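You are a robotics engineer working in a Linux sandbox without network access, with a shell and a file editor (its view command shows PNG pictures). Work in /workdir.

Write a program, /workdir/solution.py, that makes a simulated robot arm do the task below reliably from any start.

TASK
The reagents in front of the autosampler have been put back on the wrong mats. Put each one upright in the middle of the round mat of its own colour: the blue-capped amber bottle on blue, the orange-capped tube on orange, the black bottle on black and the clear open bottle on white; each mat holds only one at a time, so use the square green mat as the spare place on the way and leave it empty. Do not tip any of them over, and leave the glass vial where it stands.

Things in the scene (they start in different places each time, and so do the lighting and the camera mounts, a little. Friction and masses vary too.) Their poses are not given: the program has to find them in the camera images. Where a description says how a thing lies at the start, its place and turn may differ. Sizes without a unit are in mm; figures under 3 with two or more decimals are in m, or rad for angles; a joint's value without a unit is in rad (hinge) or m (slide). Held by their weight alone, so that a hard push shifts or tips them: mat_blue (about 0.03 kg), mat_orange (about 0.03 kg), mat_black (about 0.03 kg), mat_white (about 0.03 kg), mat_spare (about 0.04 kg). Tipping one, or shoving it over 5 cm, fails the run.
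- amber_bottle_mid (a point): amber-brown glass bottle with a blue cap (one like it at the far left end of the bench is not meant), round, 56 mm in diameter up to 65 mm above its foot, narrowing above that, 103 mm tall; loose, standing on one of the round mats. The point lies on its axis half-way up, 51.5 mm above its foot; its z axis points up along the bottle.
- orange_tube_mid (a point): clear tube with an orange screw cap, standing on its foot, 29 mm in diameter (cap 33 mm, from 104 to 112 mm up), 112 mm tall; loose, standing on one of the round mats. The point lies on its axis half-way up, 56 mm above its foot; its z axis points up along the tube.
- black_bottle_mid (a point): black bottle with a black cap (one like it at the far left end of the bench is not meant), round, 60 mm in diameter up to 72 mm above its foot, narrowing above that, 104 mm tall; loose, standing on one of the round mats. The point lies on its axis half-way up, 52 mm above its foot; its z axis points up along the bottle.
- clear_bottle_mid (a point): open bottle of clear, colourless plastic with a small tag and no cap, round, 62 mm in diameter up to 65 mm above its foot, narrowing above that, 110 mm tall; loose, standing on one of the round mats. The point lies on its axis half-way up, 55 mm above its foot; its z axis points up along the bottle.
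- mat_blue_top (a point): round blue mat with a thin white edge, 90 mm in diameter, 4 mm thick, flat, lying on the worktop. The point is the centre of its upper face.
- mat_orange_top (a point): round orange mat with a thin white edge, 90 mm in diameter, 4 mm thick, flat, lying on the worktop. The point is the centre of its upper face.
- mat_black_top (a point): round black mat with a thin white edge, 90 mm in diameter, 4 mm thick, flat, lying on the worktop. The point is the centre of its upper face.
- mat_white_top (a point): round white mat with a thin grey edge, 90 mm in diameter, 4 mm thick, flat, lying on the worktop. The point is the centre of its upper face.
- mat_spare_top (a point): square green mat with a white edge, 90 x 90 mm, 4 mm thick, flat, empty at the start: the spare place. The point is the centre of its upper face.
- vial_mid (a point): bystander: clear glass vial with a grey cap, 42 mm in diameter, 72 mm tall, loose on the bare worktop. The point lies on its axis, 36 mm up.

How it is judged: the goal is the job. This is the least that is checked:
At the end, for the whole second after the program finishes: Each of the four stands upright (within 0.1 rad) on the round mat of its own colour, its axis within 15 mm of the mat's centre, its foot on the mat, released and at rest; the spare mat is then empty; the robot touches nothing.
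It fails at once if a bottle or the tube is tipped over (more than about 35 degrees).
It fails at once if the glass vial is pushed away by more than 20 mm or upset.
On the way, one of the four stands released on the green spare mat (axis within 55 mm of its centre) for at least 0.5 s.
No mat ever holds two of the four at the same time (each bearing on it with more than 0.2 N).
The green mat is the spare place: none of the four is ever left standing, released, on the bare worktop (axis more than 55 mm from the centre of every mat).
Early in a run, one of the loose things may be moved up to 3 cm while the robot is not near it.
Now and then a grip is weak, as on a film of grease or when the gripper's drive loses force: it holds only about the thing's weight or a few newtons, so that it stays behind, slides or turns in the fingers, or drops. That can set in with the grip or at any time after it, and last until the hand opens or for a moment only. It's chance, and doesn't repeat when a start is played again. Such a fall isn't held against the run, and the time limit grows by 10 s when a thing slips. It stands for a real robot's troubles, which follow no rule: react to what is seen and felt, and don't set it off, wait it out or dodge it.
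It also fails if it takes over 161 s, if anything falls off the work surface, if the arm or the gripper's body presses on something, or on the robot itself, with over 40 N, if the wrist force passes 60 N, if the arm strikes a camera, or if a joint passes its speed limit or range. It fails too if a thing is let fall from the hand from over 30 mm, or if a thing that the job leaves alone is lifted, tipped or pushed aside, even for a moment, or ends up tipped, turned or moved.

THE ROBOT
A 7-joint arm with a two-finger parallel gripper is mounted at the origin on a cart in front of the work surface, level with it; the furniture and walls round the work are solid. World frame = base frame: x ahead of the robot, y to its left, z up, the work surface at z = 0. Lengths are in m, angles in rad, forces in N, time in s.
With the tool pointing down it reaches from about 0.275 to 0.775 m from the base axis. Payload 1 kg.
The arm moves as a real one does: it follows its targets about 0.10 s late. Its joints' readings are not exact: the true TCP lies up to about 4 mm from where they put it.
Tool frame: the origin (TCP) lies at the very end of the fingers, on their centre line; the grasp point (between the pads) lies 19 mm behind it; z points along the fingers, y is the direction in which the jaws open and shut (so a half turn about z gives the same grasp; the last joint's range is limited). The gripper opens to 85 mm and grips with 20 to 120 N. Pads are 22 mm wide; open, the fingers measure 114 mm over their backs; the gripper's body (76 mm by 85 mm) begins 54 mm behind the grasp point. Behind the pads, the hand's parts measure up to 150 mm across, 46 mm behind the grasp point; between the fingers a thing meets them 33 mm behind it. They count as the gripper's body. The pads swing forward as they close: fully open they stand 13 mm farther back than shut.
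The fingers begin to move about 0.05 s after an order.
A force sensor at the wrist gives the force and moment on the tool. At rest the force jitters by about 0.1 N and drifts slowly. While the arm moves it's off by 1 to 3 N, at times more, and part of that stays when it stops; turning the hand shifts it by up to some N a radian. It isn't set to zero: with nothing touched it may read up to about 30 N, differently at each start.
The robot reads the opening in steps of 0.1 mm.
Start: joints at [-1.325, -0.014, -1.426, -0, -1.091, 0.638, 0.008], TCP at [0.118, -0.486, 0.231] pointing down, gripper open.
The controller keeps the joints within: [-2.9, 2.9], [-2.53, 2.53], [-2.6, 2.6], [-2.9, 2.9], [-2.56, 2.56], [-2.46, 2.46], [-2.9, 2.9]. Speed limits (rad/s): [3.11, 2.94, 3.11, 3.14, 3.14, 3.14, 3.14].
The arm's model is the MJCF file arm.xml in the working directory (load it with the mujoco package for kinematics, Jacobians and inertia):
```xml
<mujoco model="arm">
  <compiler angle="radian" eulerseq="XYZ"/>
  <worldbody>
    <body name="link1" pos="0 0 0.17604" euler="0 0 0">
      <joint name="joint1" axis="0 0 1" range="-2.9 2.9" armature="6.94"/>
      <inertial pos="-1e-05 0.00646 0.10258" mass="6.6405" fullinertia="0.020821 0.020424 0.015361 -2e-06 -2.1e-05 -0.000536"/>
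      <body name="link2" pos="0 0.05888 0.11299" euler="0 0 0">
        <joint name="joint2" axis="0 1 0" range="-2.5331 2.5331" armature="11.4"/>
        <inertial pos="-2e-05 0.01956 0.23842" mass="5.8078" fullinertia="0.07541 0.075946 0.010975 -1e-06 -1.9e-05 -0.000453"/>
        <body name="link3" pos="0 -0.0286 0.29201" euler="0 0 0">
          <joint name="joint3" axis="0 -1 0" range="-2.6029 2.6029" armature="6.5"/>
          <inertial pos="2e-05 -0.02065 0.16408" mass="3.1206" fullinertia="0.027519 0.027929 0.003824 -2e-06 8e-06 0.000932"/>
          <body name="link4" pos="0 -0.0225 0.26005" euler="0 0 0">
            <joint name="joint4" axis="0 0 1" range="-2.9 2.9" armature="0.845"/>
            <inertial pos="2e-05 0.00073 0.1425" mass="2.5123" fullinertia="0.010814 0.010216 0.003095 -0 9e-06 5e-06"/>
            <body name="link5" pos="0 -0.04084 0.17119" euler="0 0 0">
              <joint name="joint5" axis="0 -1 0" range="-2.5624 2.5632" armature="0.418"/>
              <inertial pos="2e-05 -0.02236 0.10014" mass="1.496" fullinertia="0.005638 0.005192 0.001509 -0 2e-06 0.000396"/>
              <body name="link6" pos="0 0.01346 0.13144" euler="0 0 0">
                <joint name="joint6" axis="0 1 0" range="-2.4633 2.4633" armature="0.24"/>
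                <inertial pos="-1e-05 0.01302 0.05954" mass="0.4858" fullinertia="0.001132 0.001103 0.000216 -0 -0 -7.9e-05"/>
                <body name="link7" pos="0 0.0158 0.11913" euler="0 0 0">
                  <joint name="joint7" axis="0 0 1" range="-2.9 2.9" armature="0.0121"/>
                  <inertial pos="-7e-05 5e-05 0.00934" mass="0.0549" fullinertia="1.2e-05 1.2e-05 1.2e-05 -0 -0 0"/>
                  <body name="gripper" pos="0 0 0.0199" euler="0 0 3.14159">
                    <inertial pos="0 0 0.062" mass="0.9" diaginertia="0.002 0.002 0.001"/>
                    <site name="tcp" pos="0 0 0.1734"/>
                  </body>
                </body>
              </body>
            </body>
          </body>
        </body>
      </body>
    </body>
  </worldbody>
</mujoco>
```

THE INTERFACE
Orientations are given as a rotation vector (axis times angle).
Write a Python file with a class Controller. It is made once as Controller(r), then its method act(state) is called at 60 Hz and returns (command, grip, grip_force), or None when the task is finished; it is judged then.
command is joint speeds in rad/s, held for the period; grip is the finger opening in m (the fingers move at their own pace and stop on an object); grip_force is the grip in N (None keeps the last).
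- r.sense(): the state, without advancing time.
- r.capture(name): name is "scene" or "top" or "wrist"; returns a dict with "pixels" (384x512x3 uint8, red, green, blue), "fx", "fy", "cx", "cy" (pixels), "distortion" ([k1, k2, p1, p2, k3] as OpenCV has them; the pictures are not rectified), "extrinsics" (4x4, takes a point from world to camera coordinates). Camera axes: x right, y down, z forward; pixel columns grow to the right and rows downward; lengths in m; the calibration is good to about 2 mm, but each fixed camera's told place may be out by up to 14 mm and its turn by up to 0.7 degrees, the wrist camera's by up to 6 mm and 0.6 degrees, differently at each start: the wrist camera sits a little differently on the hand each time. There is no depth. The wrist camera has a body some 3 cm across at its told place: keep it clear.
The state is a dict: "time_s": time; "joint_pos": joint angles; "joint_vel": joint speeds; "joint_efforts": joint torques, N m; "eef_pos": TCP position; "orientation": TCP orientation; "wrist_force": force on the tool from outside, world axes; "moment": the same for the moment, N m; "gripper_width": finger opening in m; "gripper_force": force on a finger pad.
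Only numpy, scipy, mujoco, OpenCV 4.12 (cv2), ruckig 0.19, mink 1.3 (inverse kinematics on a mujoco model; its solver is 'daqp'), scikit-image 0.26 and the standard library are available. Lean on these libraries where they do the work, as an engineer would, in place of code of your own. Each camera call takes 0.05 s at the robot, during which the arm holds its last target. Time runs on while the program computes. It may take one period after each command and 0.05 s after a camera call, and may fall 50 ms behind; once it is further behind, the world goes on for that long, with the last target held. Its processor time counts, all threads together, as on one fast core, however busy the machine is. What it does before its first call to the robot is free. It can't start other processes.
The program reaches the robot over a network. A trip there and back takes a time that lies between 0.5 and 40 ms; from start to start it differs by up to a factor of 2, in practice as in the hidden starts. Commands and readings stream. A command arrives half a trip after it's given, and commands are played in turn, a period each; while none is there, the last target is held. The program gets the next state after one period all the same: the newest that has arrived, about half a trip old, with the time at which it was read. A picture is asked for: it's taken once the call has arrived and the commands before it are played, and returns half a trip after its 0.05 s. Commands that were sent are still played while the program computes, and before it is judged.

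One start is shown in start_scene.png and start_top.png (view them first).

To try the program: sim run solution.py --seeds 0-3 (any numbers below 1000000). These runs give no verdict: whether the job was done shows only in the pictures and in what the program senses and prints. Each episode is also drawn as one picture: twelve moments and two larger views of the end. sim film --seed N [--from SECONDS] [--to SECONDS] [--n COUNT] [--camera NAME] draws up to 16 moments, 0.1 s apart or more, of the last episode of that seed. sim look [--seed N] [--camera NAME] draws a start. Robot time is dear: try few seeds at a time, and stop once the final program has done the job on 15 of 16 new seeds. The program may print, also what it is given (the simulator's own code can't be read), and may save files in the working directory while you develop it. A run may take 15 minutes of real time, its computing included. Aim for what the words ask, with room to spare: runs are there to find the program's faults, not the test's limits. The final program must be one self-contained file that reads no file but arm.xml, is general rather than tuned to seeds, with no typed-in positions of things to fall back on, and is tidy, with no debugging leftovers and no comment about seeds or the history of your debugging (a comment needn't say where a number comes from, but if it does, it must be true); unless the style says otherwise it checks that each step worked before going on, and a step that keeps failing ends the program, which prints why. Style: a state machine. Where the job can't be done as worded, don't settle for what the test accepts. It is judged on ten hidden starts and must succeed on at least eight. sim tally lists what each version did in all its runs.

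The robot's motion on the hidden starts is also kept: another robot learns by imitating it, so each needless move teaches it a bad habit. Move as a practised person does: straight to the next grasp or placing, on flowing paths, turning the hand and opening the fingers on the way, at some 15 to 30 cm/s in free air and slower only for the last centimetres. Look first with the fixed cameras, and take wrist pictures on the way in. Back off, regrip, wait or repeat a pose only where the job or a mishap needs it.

View /workdir/start_scene.png

View /workdir/start_top.png

```bash
cd /workdir; ls -la; sim --help; nproc; python --version; cat arm.xml | head -5
```

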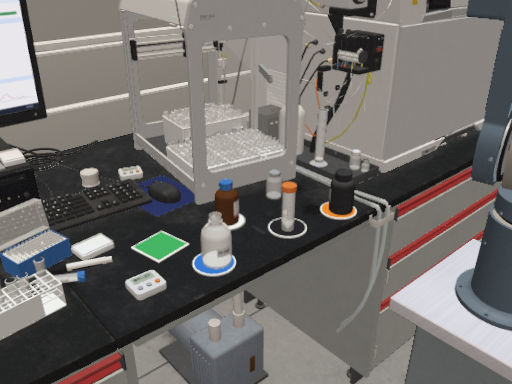

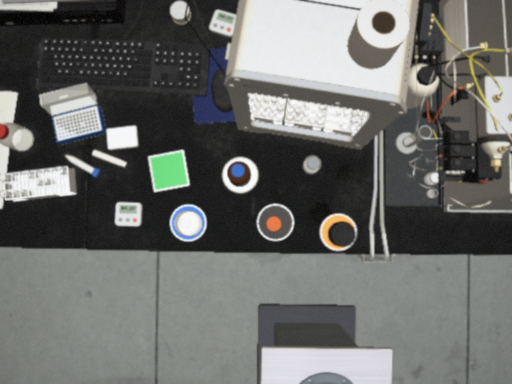

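```text
total 600
drwxr-xr-x  3 agent agent   4096 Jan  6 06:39 .
drwxr-xr-x 23 root  root    4096 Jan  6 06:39 ..
-rw-r--r--  1 agent agent   2422 Jan  1  1970 arm.xml
drwxr-xr-x  2 agent agent   4096 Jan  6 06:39 pics
-rw-r--r--  1 agent agent 287997 Jan  1  1970 start_scene.png
-rw-r--r--  1 agent agent 303533 Jan  1  1970 start_top.png
usage: sim [-h] {run,look,film,tally} ...

positional arguments:
  {run,look,film,tally}

options:
  -h, --help            show this help message and exit
4
Python 3.13.15
<mujoco model="arm">
  <compiler angle="radian" eulerseq="XYZ"/>
  <worldbody>
    <body name="link1" pos="0 0 0.17604" euler="0 0 0">
      <joint name="joint1" axis="0 0 1" range="-2.9 2.9" armature="6.94"/>
```

```bash
cd /workdir; for c in run look film tally; do sim $c --help; done; ls pics; sim tally
```

```text
usage: sim run [-h] [--seeds SEEDS] [--film] program

positional arguments:
  program

options:
  -h, --help     show this help message and exit
  --seeds SEEDS
  --film
usage: sim look [-h] [--seed SEED] [--camera CAMERA]

options:
  -h, --help       show this help message and exit
  --seed SEED
  --camera CAMERA
usage: sim film [-h] [--seed SEED] [--from START] [--to STOP] [--n N]
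                [--camera CAMERA]

options:
  -h, --help       show this help message and exit
  --seed SEED
  --from START
  --to STOP
  --n N
  --camera CAMERA
usage: sim tally [-h] [program]

positional arguments:
  program

options:
  -h, --help  show this help message and exit
no runs yet
```

```bash
cd /workdir; mkdir -p data; cat > grab.py <<'E'
import numpy as np, pickle, time, os
class Controller:
    def __init__(s,r):
        s.r=r
    def act(s,st):
        d={n:s.r.capture(n) for n in ('scene','top','wrist')}
        d['st']=st
        k=len(os.listdir('data'))
        pickle.dump(d,open('data/g%d.pkl'%k,'wb'))
        print(k,st)
        for n in ('scene','top','wrist'): print(n,{a:b for a,b in d[n].items() if a!='pixels'})
        return None
E
time sim run grab.py --seeds 0; ls data pics
```

```text
seed 0: ran (1.45 s)
  peaks (forces smoothed over 0.04 s; joint_speed as a share of its limit): {'wrist_N': 0.02, 'joint_speed': 0.0}
  printed:
    0 {'time_s': 0.0, 'joint_pos': array([-1.32541714e+00, -1.37585240e-02, -1.42674025e+00,  6.16640201e-05,
           -1.09149278e+00,  6.38353749e-01,  7.63281777e-03]), 'joint_vel': array([-9.49579492e-04, -3.94250319e-04, -8.79816350e-04,  2.06886704e-05,
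            5.49127346e-04,  1.36961357e-03,  2.28835217e-04]), 'joint_efforts': array([-1.78987307e-02, -3.53720608e+01,  2.89486089e+01, -1.05561989e+00,
            1.93309797e+00,  1.11669390e-02,  1.66188331e-02]), 'eef_pos': array([ 0.11772089, -0.48561812,  0.23070248]), 'orientation': array([-2.46858962e+00,  1.94180650e+00,  1.47565736e-03]), 'wrist_force': array([  5.41010224,  10.41040237, -17.43820075]), 'moment': array([ 0.35659512, -0.0178169 ,  0.09653593]), 'gripper_force': 0.0, 'gripper_width': 0.085428}
    scene {'fx': 489.572089630743, 'fy': 489.572089630743, 'cx': 255.19270588379763, 'cy': 198.00716398574517, 'distortion': array([-0.05715348,  0.        ,  0.        ,  0.        ,  0.        ]), 'extrinsics': array([[-0.67441034, -0.73790305, -0.02588016,  0.4513226 ],
           [-0.33251595,  0.33482678, -0.88165989,  0.17422049],
           [ 0.65924489, -0.58599499, -0.47117518,  0.88700763],
           [ 0.        ,  0.        ,  0.        ,  1.        ]])}
    top {'fx': 575.5347067369773, 'fy': 575.5347067369773, 'cx': 253.43489379137844, 'cy': 193.54463118141103, 'distortion': array([-0.13959225,  0.        ,  0.        ,  0.        ,  0.        ]), 'extrinsics': array([[-3.00661606e-03, -9.99995031e-01,  9.47395656e-04,
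             1.85647101e-01],
           [-9.97401337e-01,  2.93061822e-03, -7.19859955e-02,
             5.50006807e-01],
           [ 7.19828614e-02, -1.16136795e-03, -9.97405193e-01,
             1.34694201e+00],
           [ 0.00000000e+00,  0.00000000e+00,  0.00000000e+00,
             1.00000000e+00]])}
    wrist {'fx': 385.3739072550546, 'fy': 385.3739072550546, 'cx': 259.94953102592234, 'cy': 189.06185273684545, 'distortion': array([-0.0528289,  0.       ,  0.       ,  0.       ,  0.       ]), 'extrinsics': array([[-0.97200292, -0.23496506, -0.00131838,  0.0151715 ],
           [-0.22481279,  0.92834401,  0.29603481,  0.4387296 ],
           [-0.06833392,  0.28804309, -0.95517624,  0.52665261],
           [ 0.        ,  0.        ,  0.        ,  1.        ]])}
1 run
data:
g0.pkl

pics:

real	0m4.998s
user	0m0.025s
sys	0m0.004s
```

```bash
cd /workdir; for s in 1 2 3 4 5 6; do sim look --seed $s --camera top; sim look --seed $s --camera scene; done; ls -R . | head -50
python -c "
import pickle,numpy as np,cv2
from scipy.spatial.transform import Rotation as R
d=pickle.load(open('data/g0.pkl','rb'))
for n in ('scene','top','wrist'):
    print(n,np.linalg.inv(d[n]['extrinsics']).round(4))
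    cv2.imwrite(n+'.png',cv2.resize(d[n]['pixels'][...,::-1],None,fx=2.5,fy=2.5,interpolation=cv2.INTER_CUBIC))
T=np.eye(4);T[:3,:3]=R.from_rotvec(d['st']['orientation']).as_matrix();T[:3,3]=d['st']['eef_pos']
print(T.round(3));print((np.linalg.inv(T)@np.linalg.inv(d['wrist']['extrinsics'])).round(4))
"
```

```text
picture: /workdir/pics/look_1.png
picture: /workdir/pics/look_2.png
picture: /workdir/pics/look_3.png
picture: /workdir/pics/look_4.png
picture: /workdir/pics/look_5.png
picture: /workdir/pics/look_6.png
picture: /workdir/pics/look_7.png
picture: /workdir/pics/look_8.png
picture: /workdir/pics/look_9.png
picture: /workdir/pics/look_10.png
picture: /workdir/pics/look_11.png
picture: /workdir/pics/look_12.png
.:
arm.xml
data
grab.py
pics
start_scene.png
start_top.png

./data:
g0.pkl

./pics:
look_1.png
look_10.png
look_11.png
look_12.png
look_2.png
look_3.png
look_4.png
look_5.png
look_6.png
look_7.png
look_8.png
look_9.png
scene [[-0.6744 -0.3325  0.6592 -0.2224]
 [-0.7379  0.3348 -0.586   0.7945]
 [-0.0259 -0.8817 -0.4712  0.5832]
 [ 0.      0.      0.      1.    ]]
top [[-3.0000e-03 -9.9740e-01  7.2000e-02  4.5220e-01]
 [-1.0000e+00  2.9000e-03 -1.2000e-03  1.8560e-01]
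 [ 9.0000e-04 -7.2000e-02 -9.9740e-01  1.3829e+00]
 [ 0.0000e+00  0.0000e+00  0.0000e+00  1.0000e+00]]
wrist [[-0.972  -0.2248 -0.0683  0.1494]
 [-0.235   0.9283  0.288  -0.5554]
 [-0.0013  0.296  -0.9552  0.3732]
 [ 0.      0.      0.      1.    ]]
[[ 0.236 -0.972 -0.     0.118]
 [-0.972 -0.236  0.001 -0.486]
 [-0.001 -0.    -1.     0.231]
 [ 0.     0.     0.     1.   ]]
[[-6.000e-04 -9.555e-01 -2.949e-01  7.510e-02]
 [ 1.000e+00 -2.000e-04 -1.400e-03 -1.430e-02]
 [ 1.300e-03 -2.949e-01  9.555e-01 -1.426e-01]
 [ 0.000e+00  0.000e+00  0.000e+00  1.000e+00]]
```

```bash
cd /workdir; python -c "
import cv2,numpy as np
im=[cv2.imread('pics/look_%d.png'%i) for i in range(1,13)]
print(im[0].shape)
cv2.imwrite('t.png',np.vstack([np.hstack(im[0:6:2]),np.hstack(im[6::2])]))
cv2.imwrite('s.png',np.vstack([np.hstack(im[1:6:2]),np.hstack(im[7::2])]))
"
```

View /workdir/t.png

View /workdir/s.png

View /workdir/top.png

View /workdir/scene.png

View /workdir/wrist.png

```text
(384, 512, 3)
```

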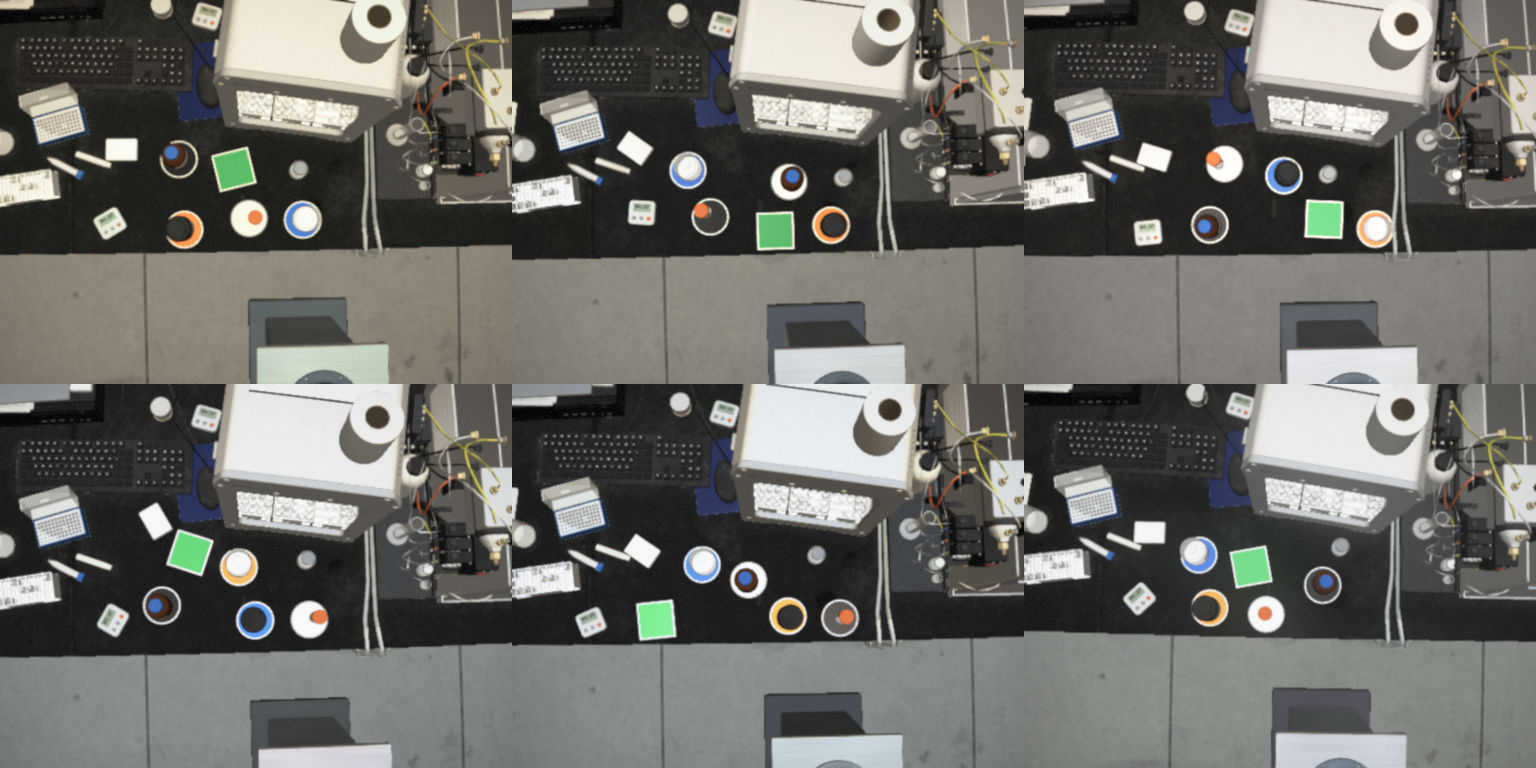

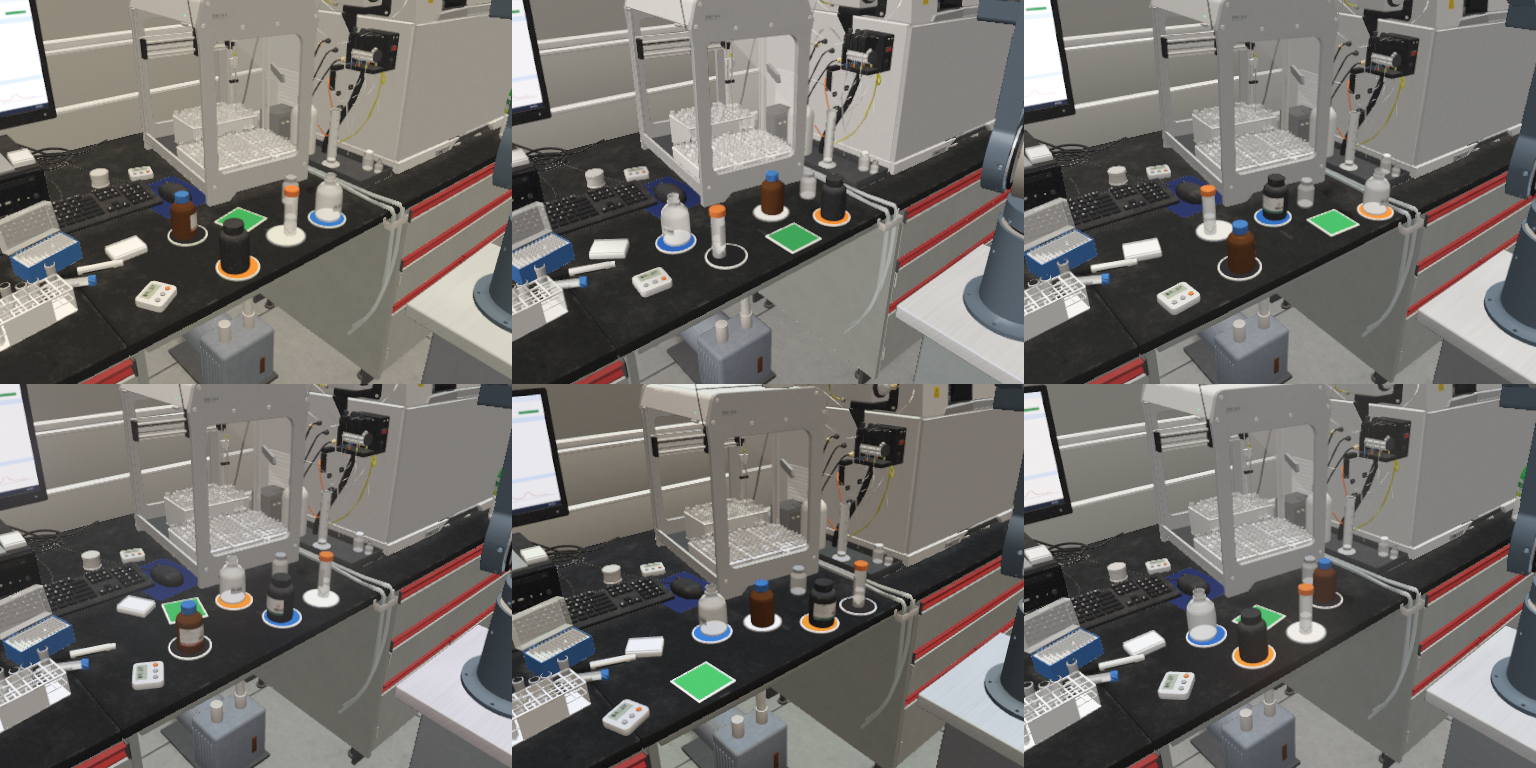

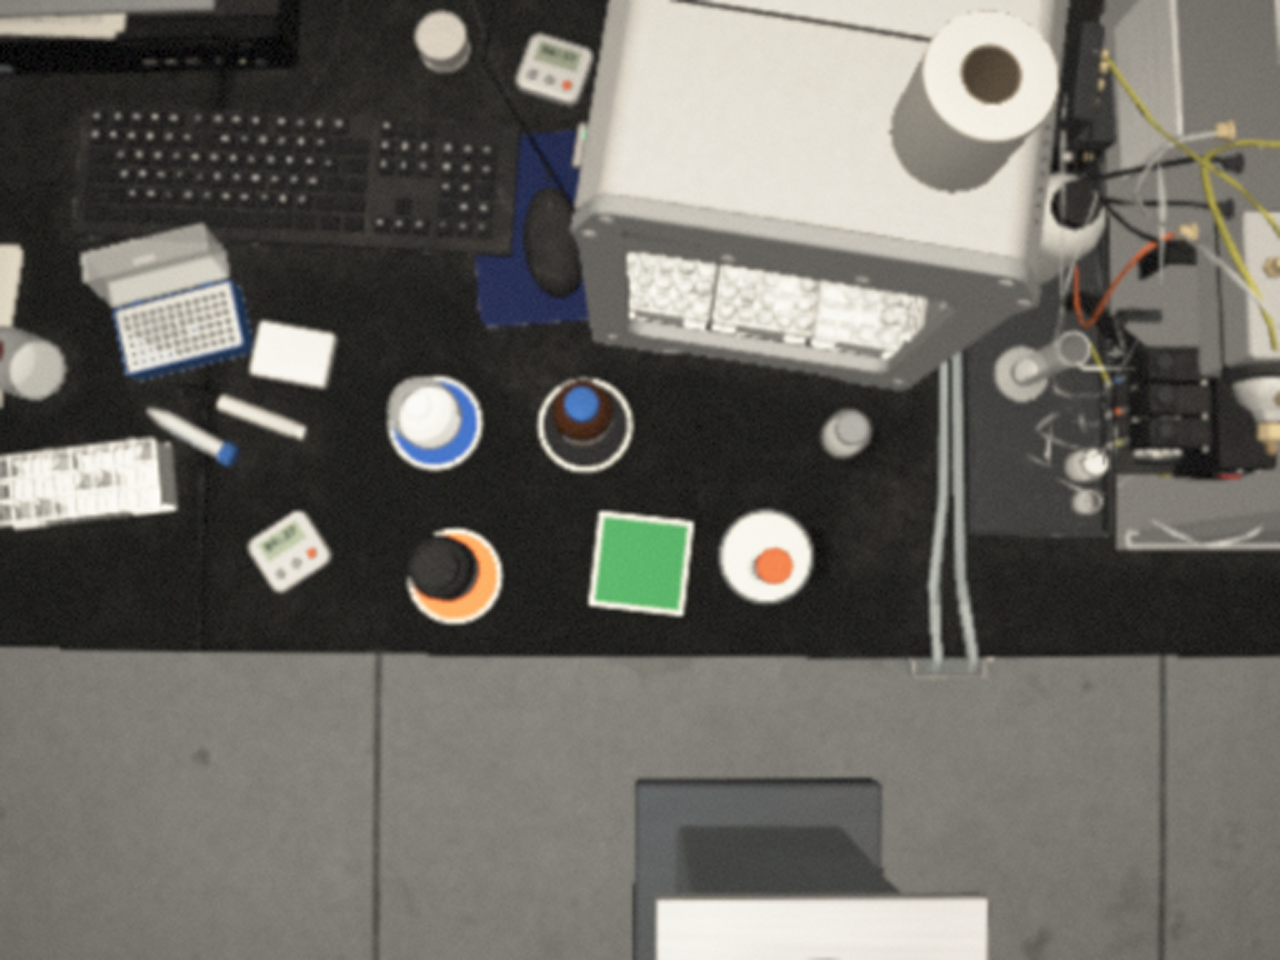

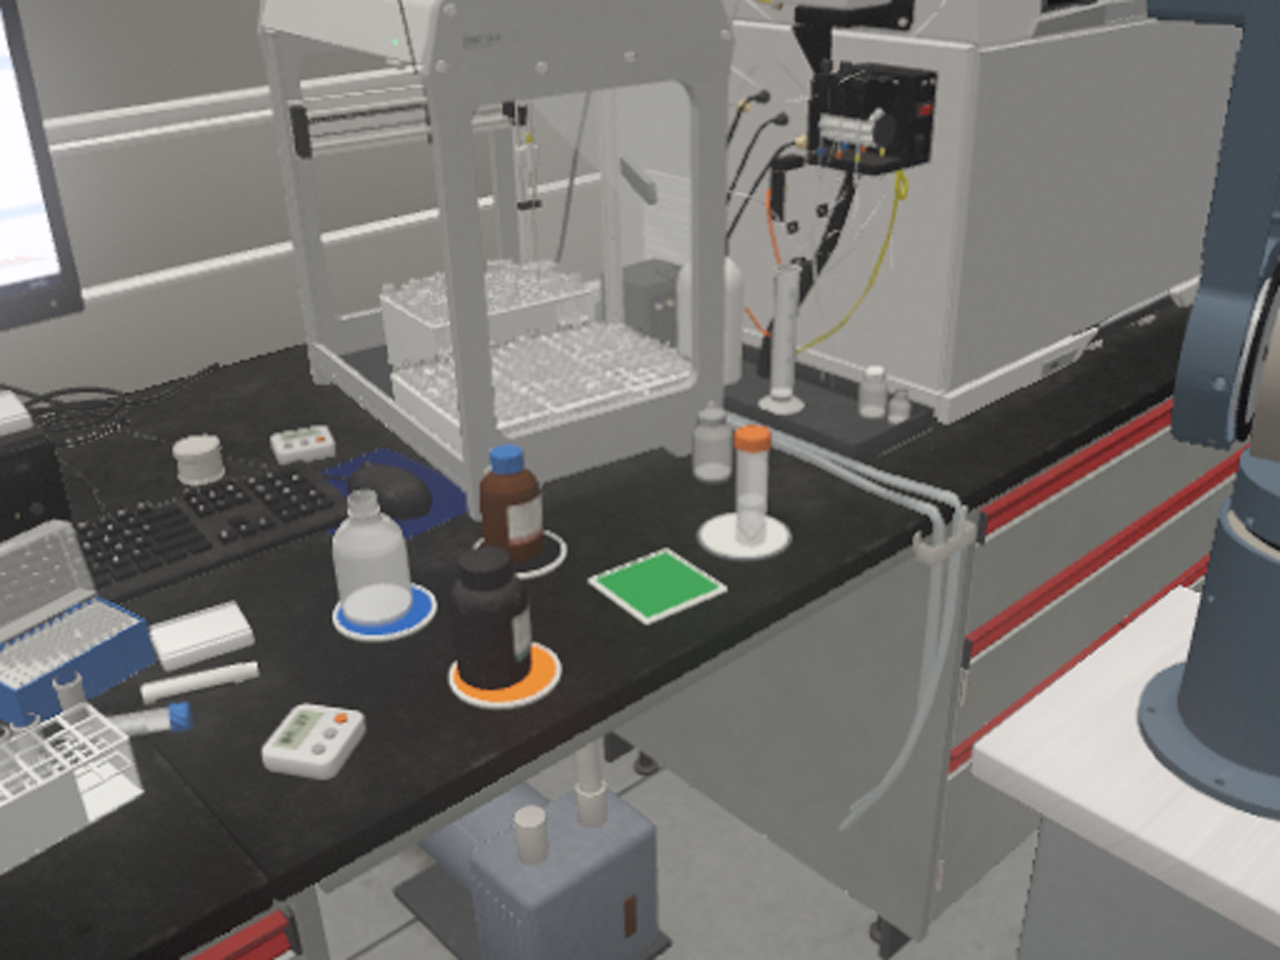

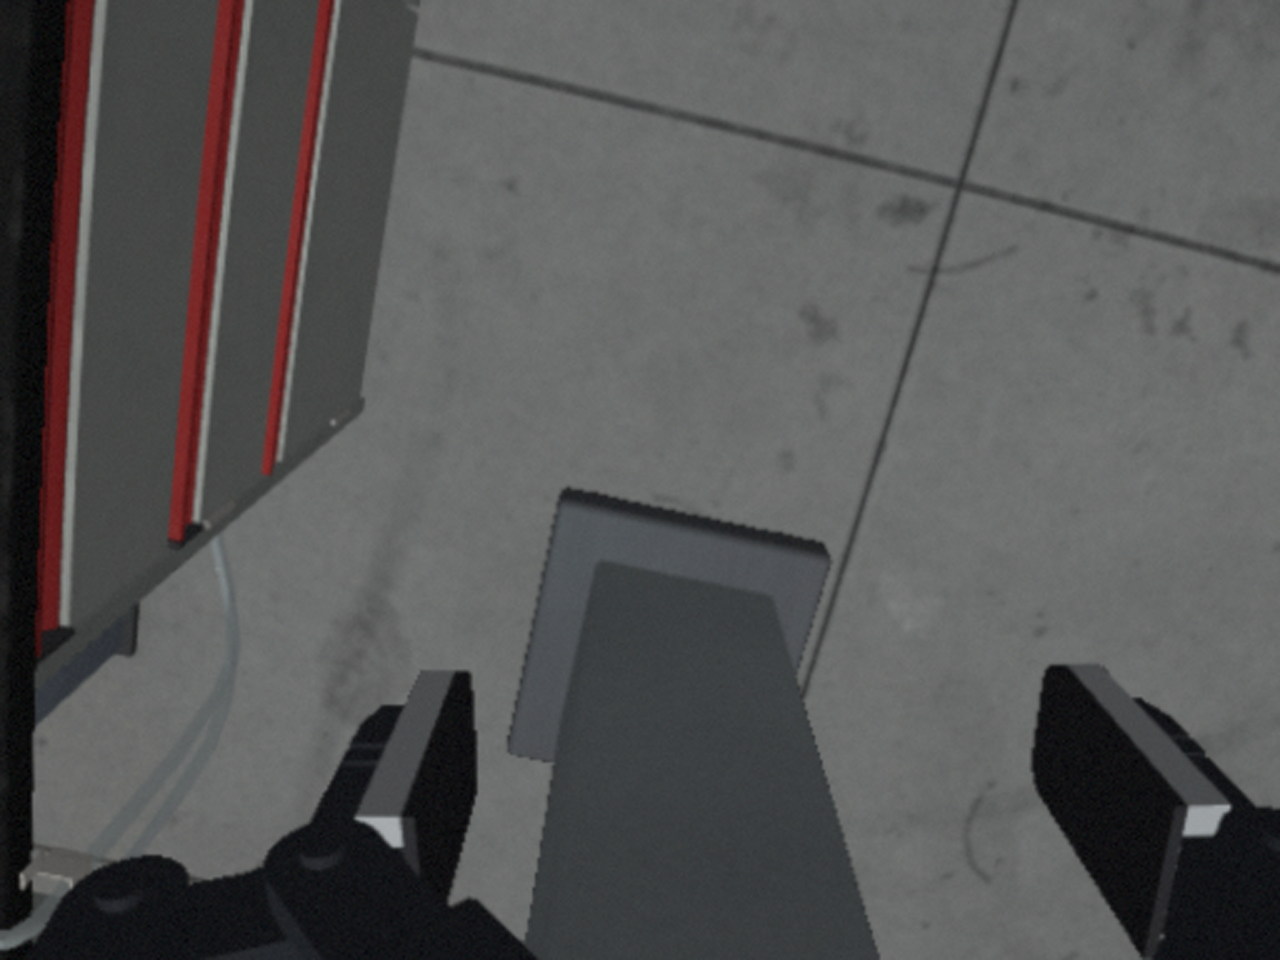

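```bash
cd /workdir; cat > geo.py <<'E'
import pickle,numpy as np,cv2
def ray(c,uv):
    K=np.array([[c['fx'],0,c['cx']],[0,c['fy'],c['cy']],[0,0,1]])
    n=cv2.undistortPoints(np.array(uv,float).reshape(-1,1,2),K,c['distortion'])[:,0]
    T=np.linalg.inv(c['extrinsics']); return T[:3,3],np.c_[n,np.ones(len(n))]@T[:3,:3].T
def onz(c,uv,z):
    o,d=ray(c,uv); return o+d*((z-o[2])/d[:,2:])
def tri(c1,u1,c2,u2):
    o1,d1=ray(c1,u1);o2,d2=ray(c2,u2)
    t=np.linalg.lstsq(np.c_[d1[0],-d2[0]],o2-o1,rcond=None)[0]; return o1+t[0]*d1[0],o2+t[1]*d2[0]
E
python -c "
from geo import *
d=pickle.load(open('data/g0.pkl','rb'));t=d['top'];s=d['scene']
f=lambda *a:np.array(a)/2.5-.3
print(onz(t,f((595,345),(905,388),(435,422),(585,423),(455,576),(642,563),(766,556),(845,437),(400,655),(900,658),(290,550),(292,354),(940,500)),0).round(3))
print(onz(s,f((475,520),(385,610),(520,552),(505,675),(657,585),(744,535),(712,470)),0).round(3))
print(tri(t,f(590,233),s,f(441,66)),tri(t,f(1005,281),s,f(727,35)))
print(onz(t,[(176,158),(310,160),(350,228),(185,230),(260,180)],0).round(3))
"
```

```text
[[ 0.688  0.222  0.   ]
 [ 0.646 -0.08   0.   ]
 [ 0.613  0.377  0.   ]
 [ 0.612  0.232  0.   ]
 [ 0.464  0.357  0.   ]
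 [ 0.476  0.177  0.   ]
 [ 0.483  0.058  0.   ]
 [ 0.598 -0.02   0.   ]
 [ 0.389  0.41   0.   ]
 [ 0.384 -0.071  0.   ]
 [ 0.489  0.518  0.   ]
 [ 0.681  0.519  0.   ]
 [ 0.536 -0.112  0.   ]]
[[ 0.671  0.217  0.   ]
 [ 0.595  0.368  0.   ]
 [ 0.59   0.223  0.   ]
 [ 0.445  0.349  0.   ]
 [ 0.458  0.171  0.   ]
 [ 0.464  0.052  0.   ]
 [ 0.581 -0.024  0.   ]]
(array([0.69176869, 0.21396498, 0.42866543]), array([0.68138404, 0.19901049, 0.42561338])) (array([ 0.66077739, -0.07006511,  0.42141848]), array([ 0.63335495, -0.09660143,  0.42252525]))
[[ 0.639  0.372  0.   ]
 [ 0.633  0.047  0.   ]
 [ 0.468 -0.048  0.   ]
 [ 0.465  0.349  0.   ]
 [ 0.585  0.168  0.   ]]
```

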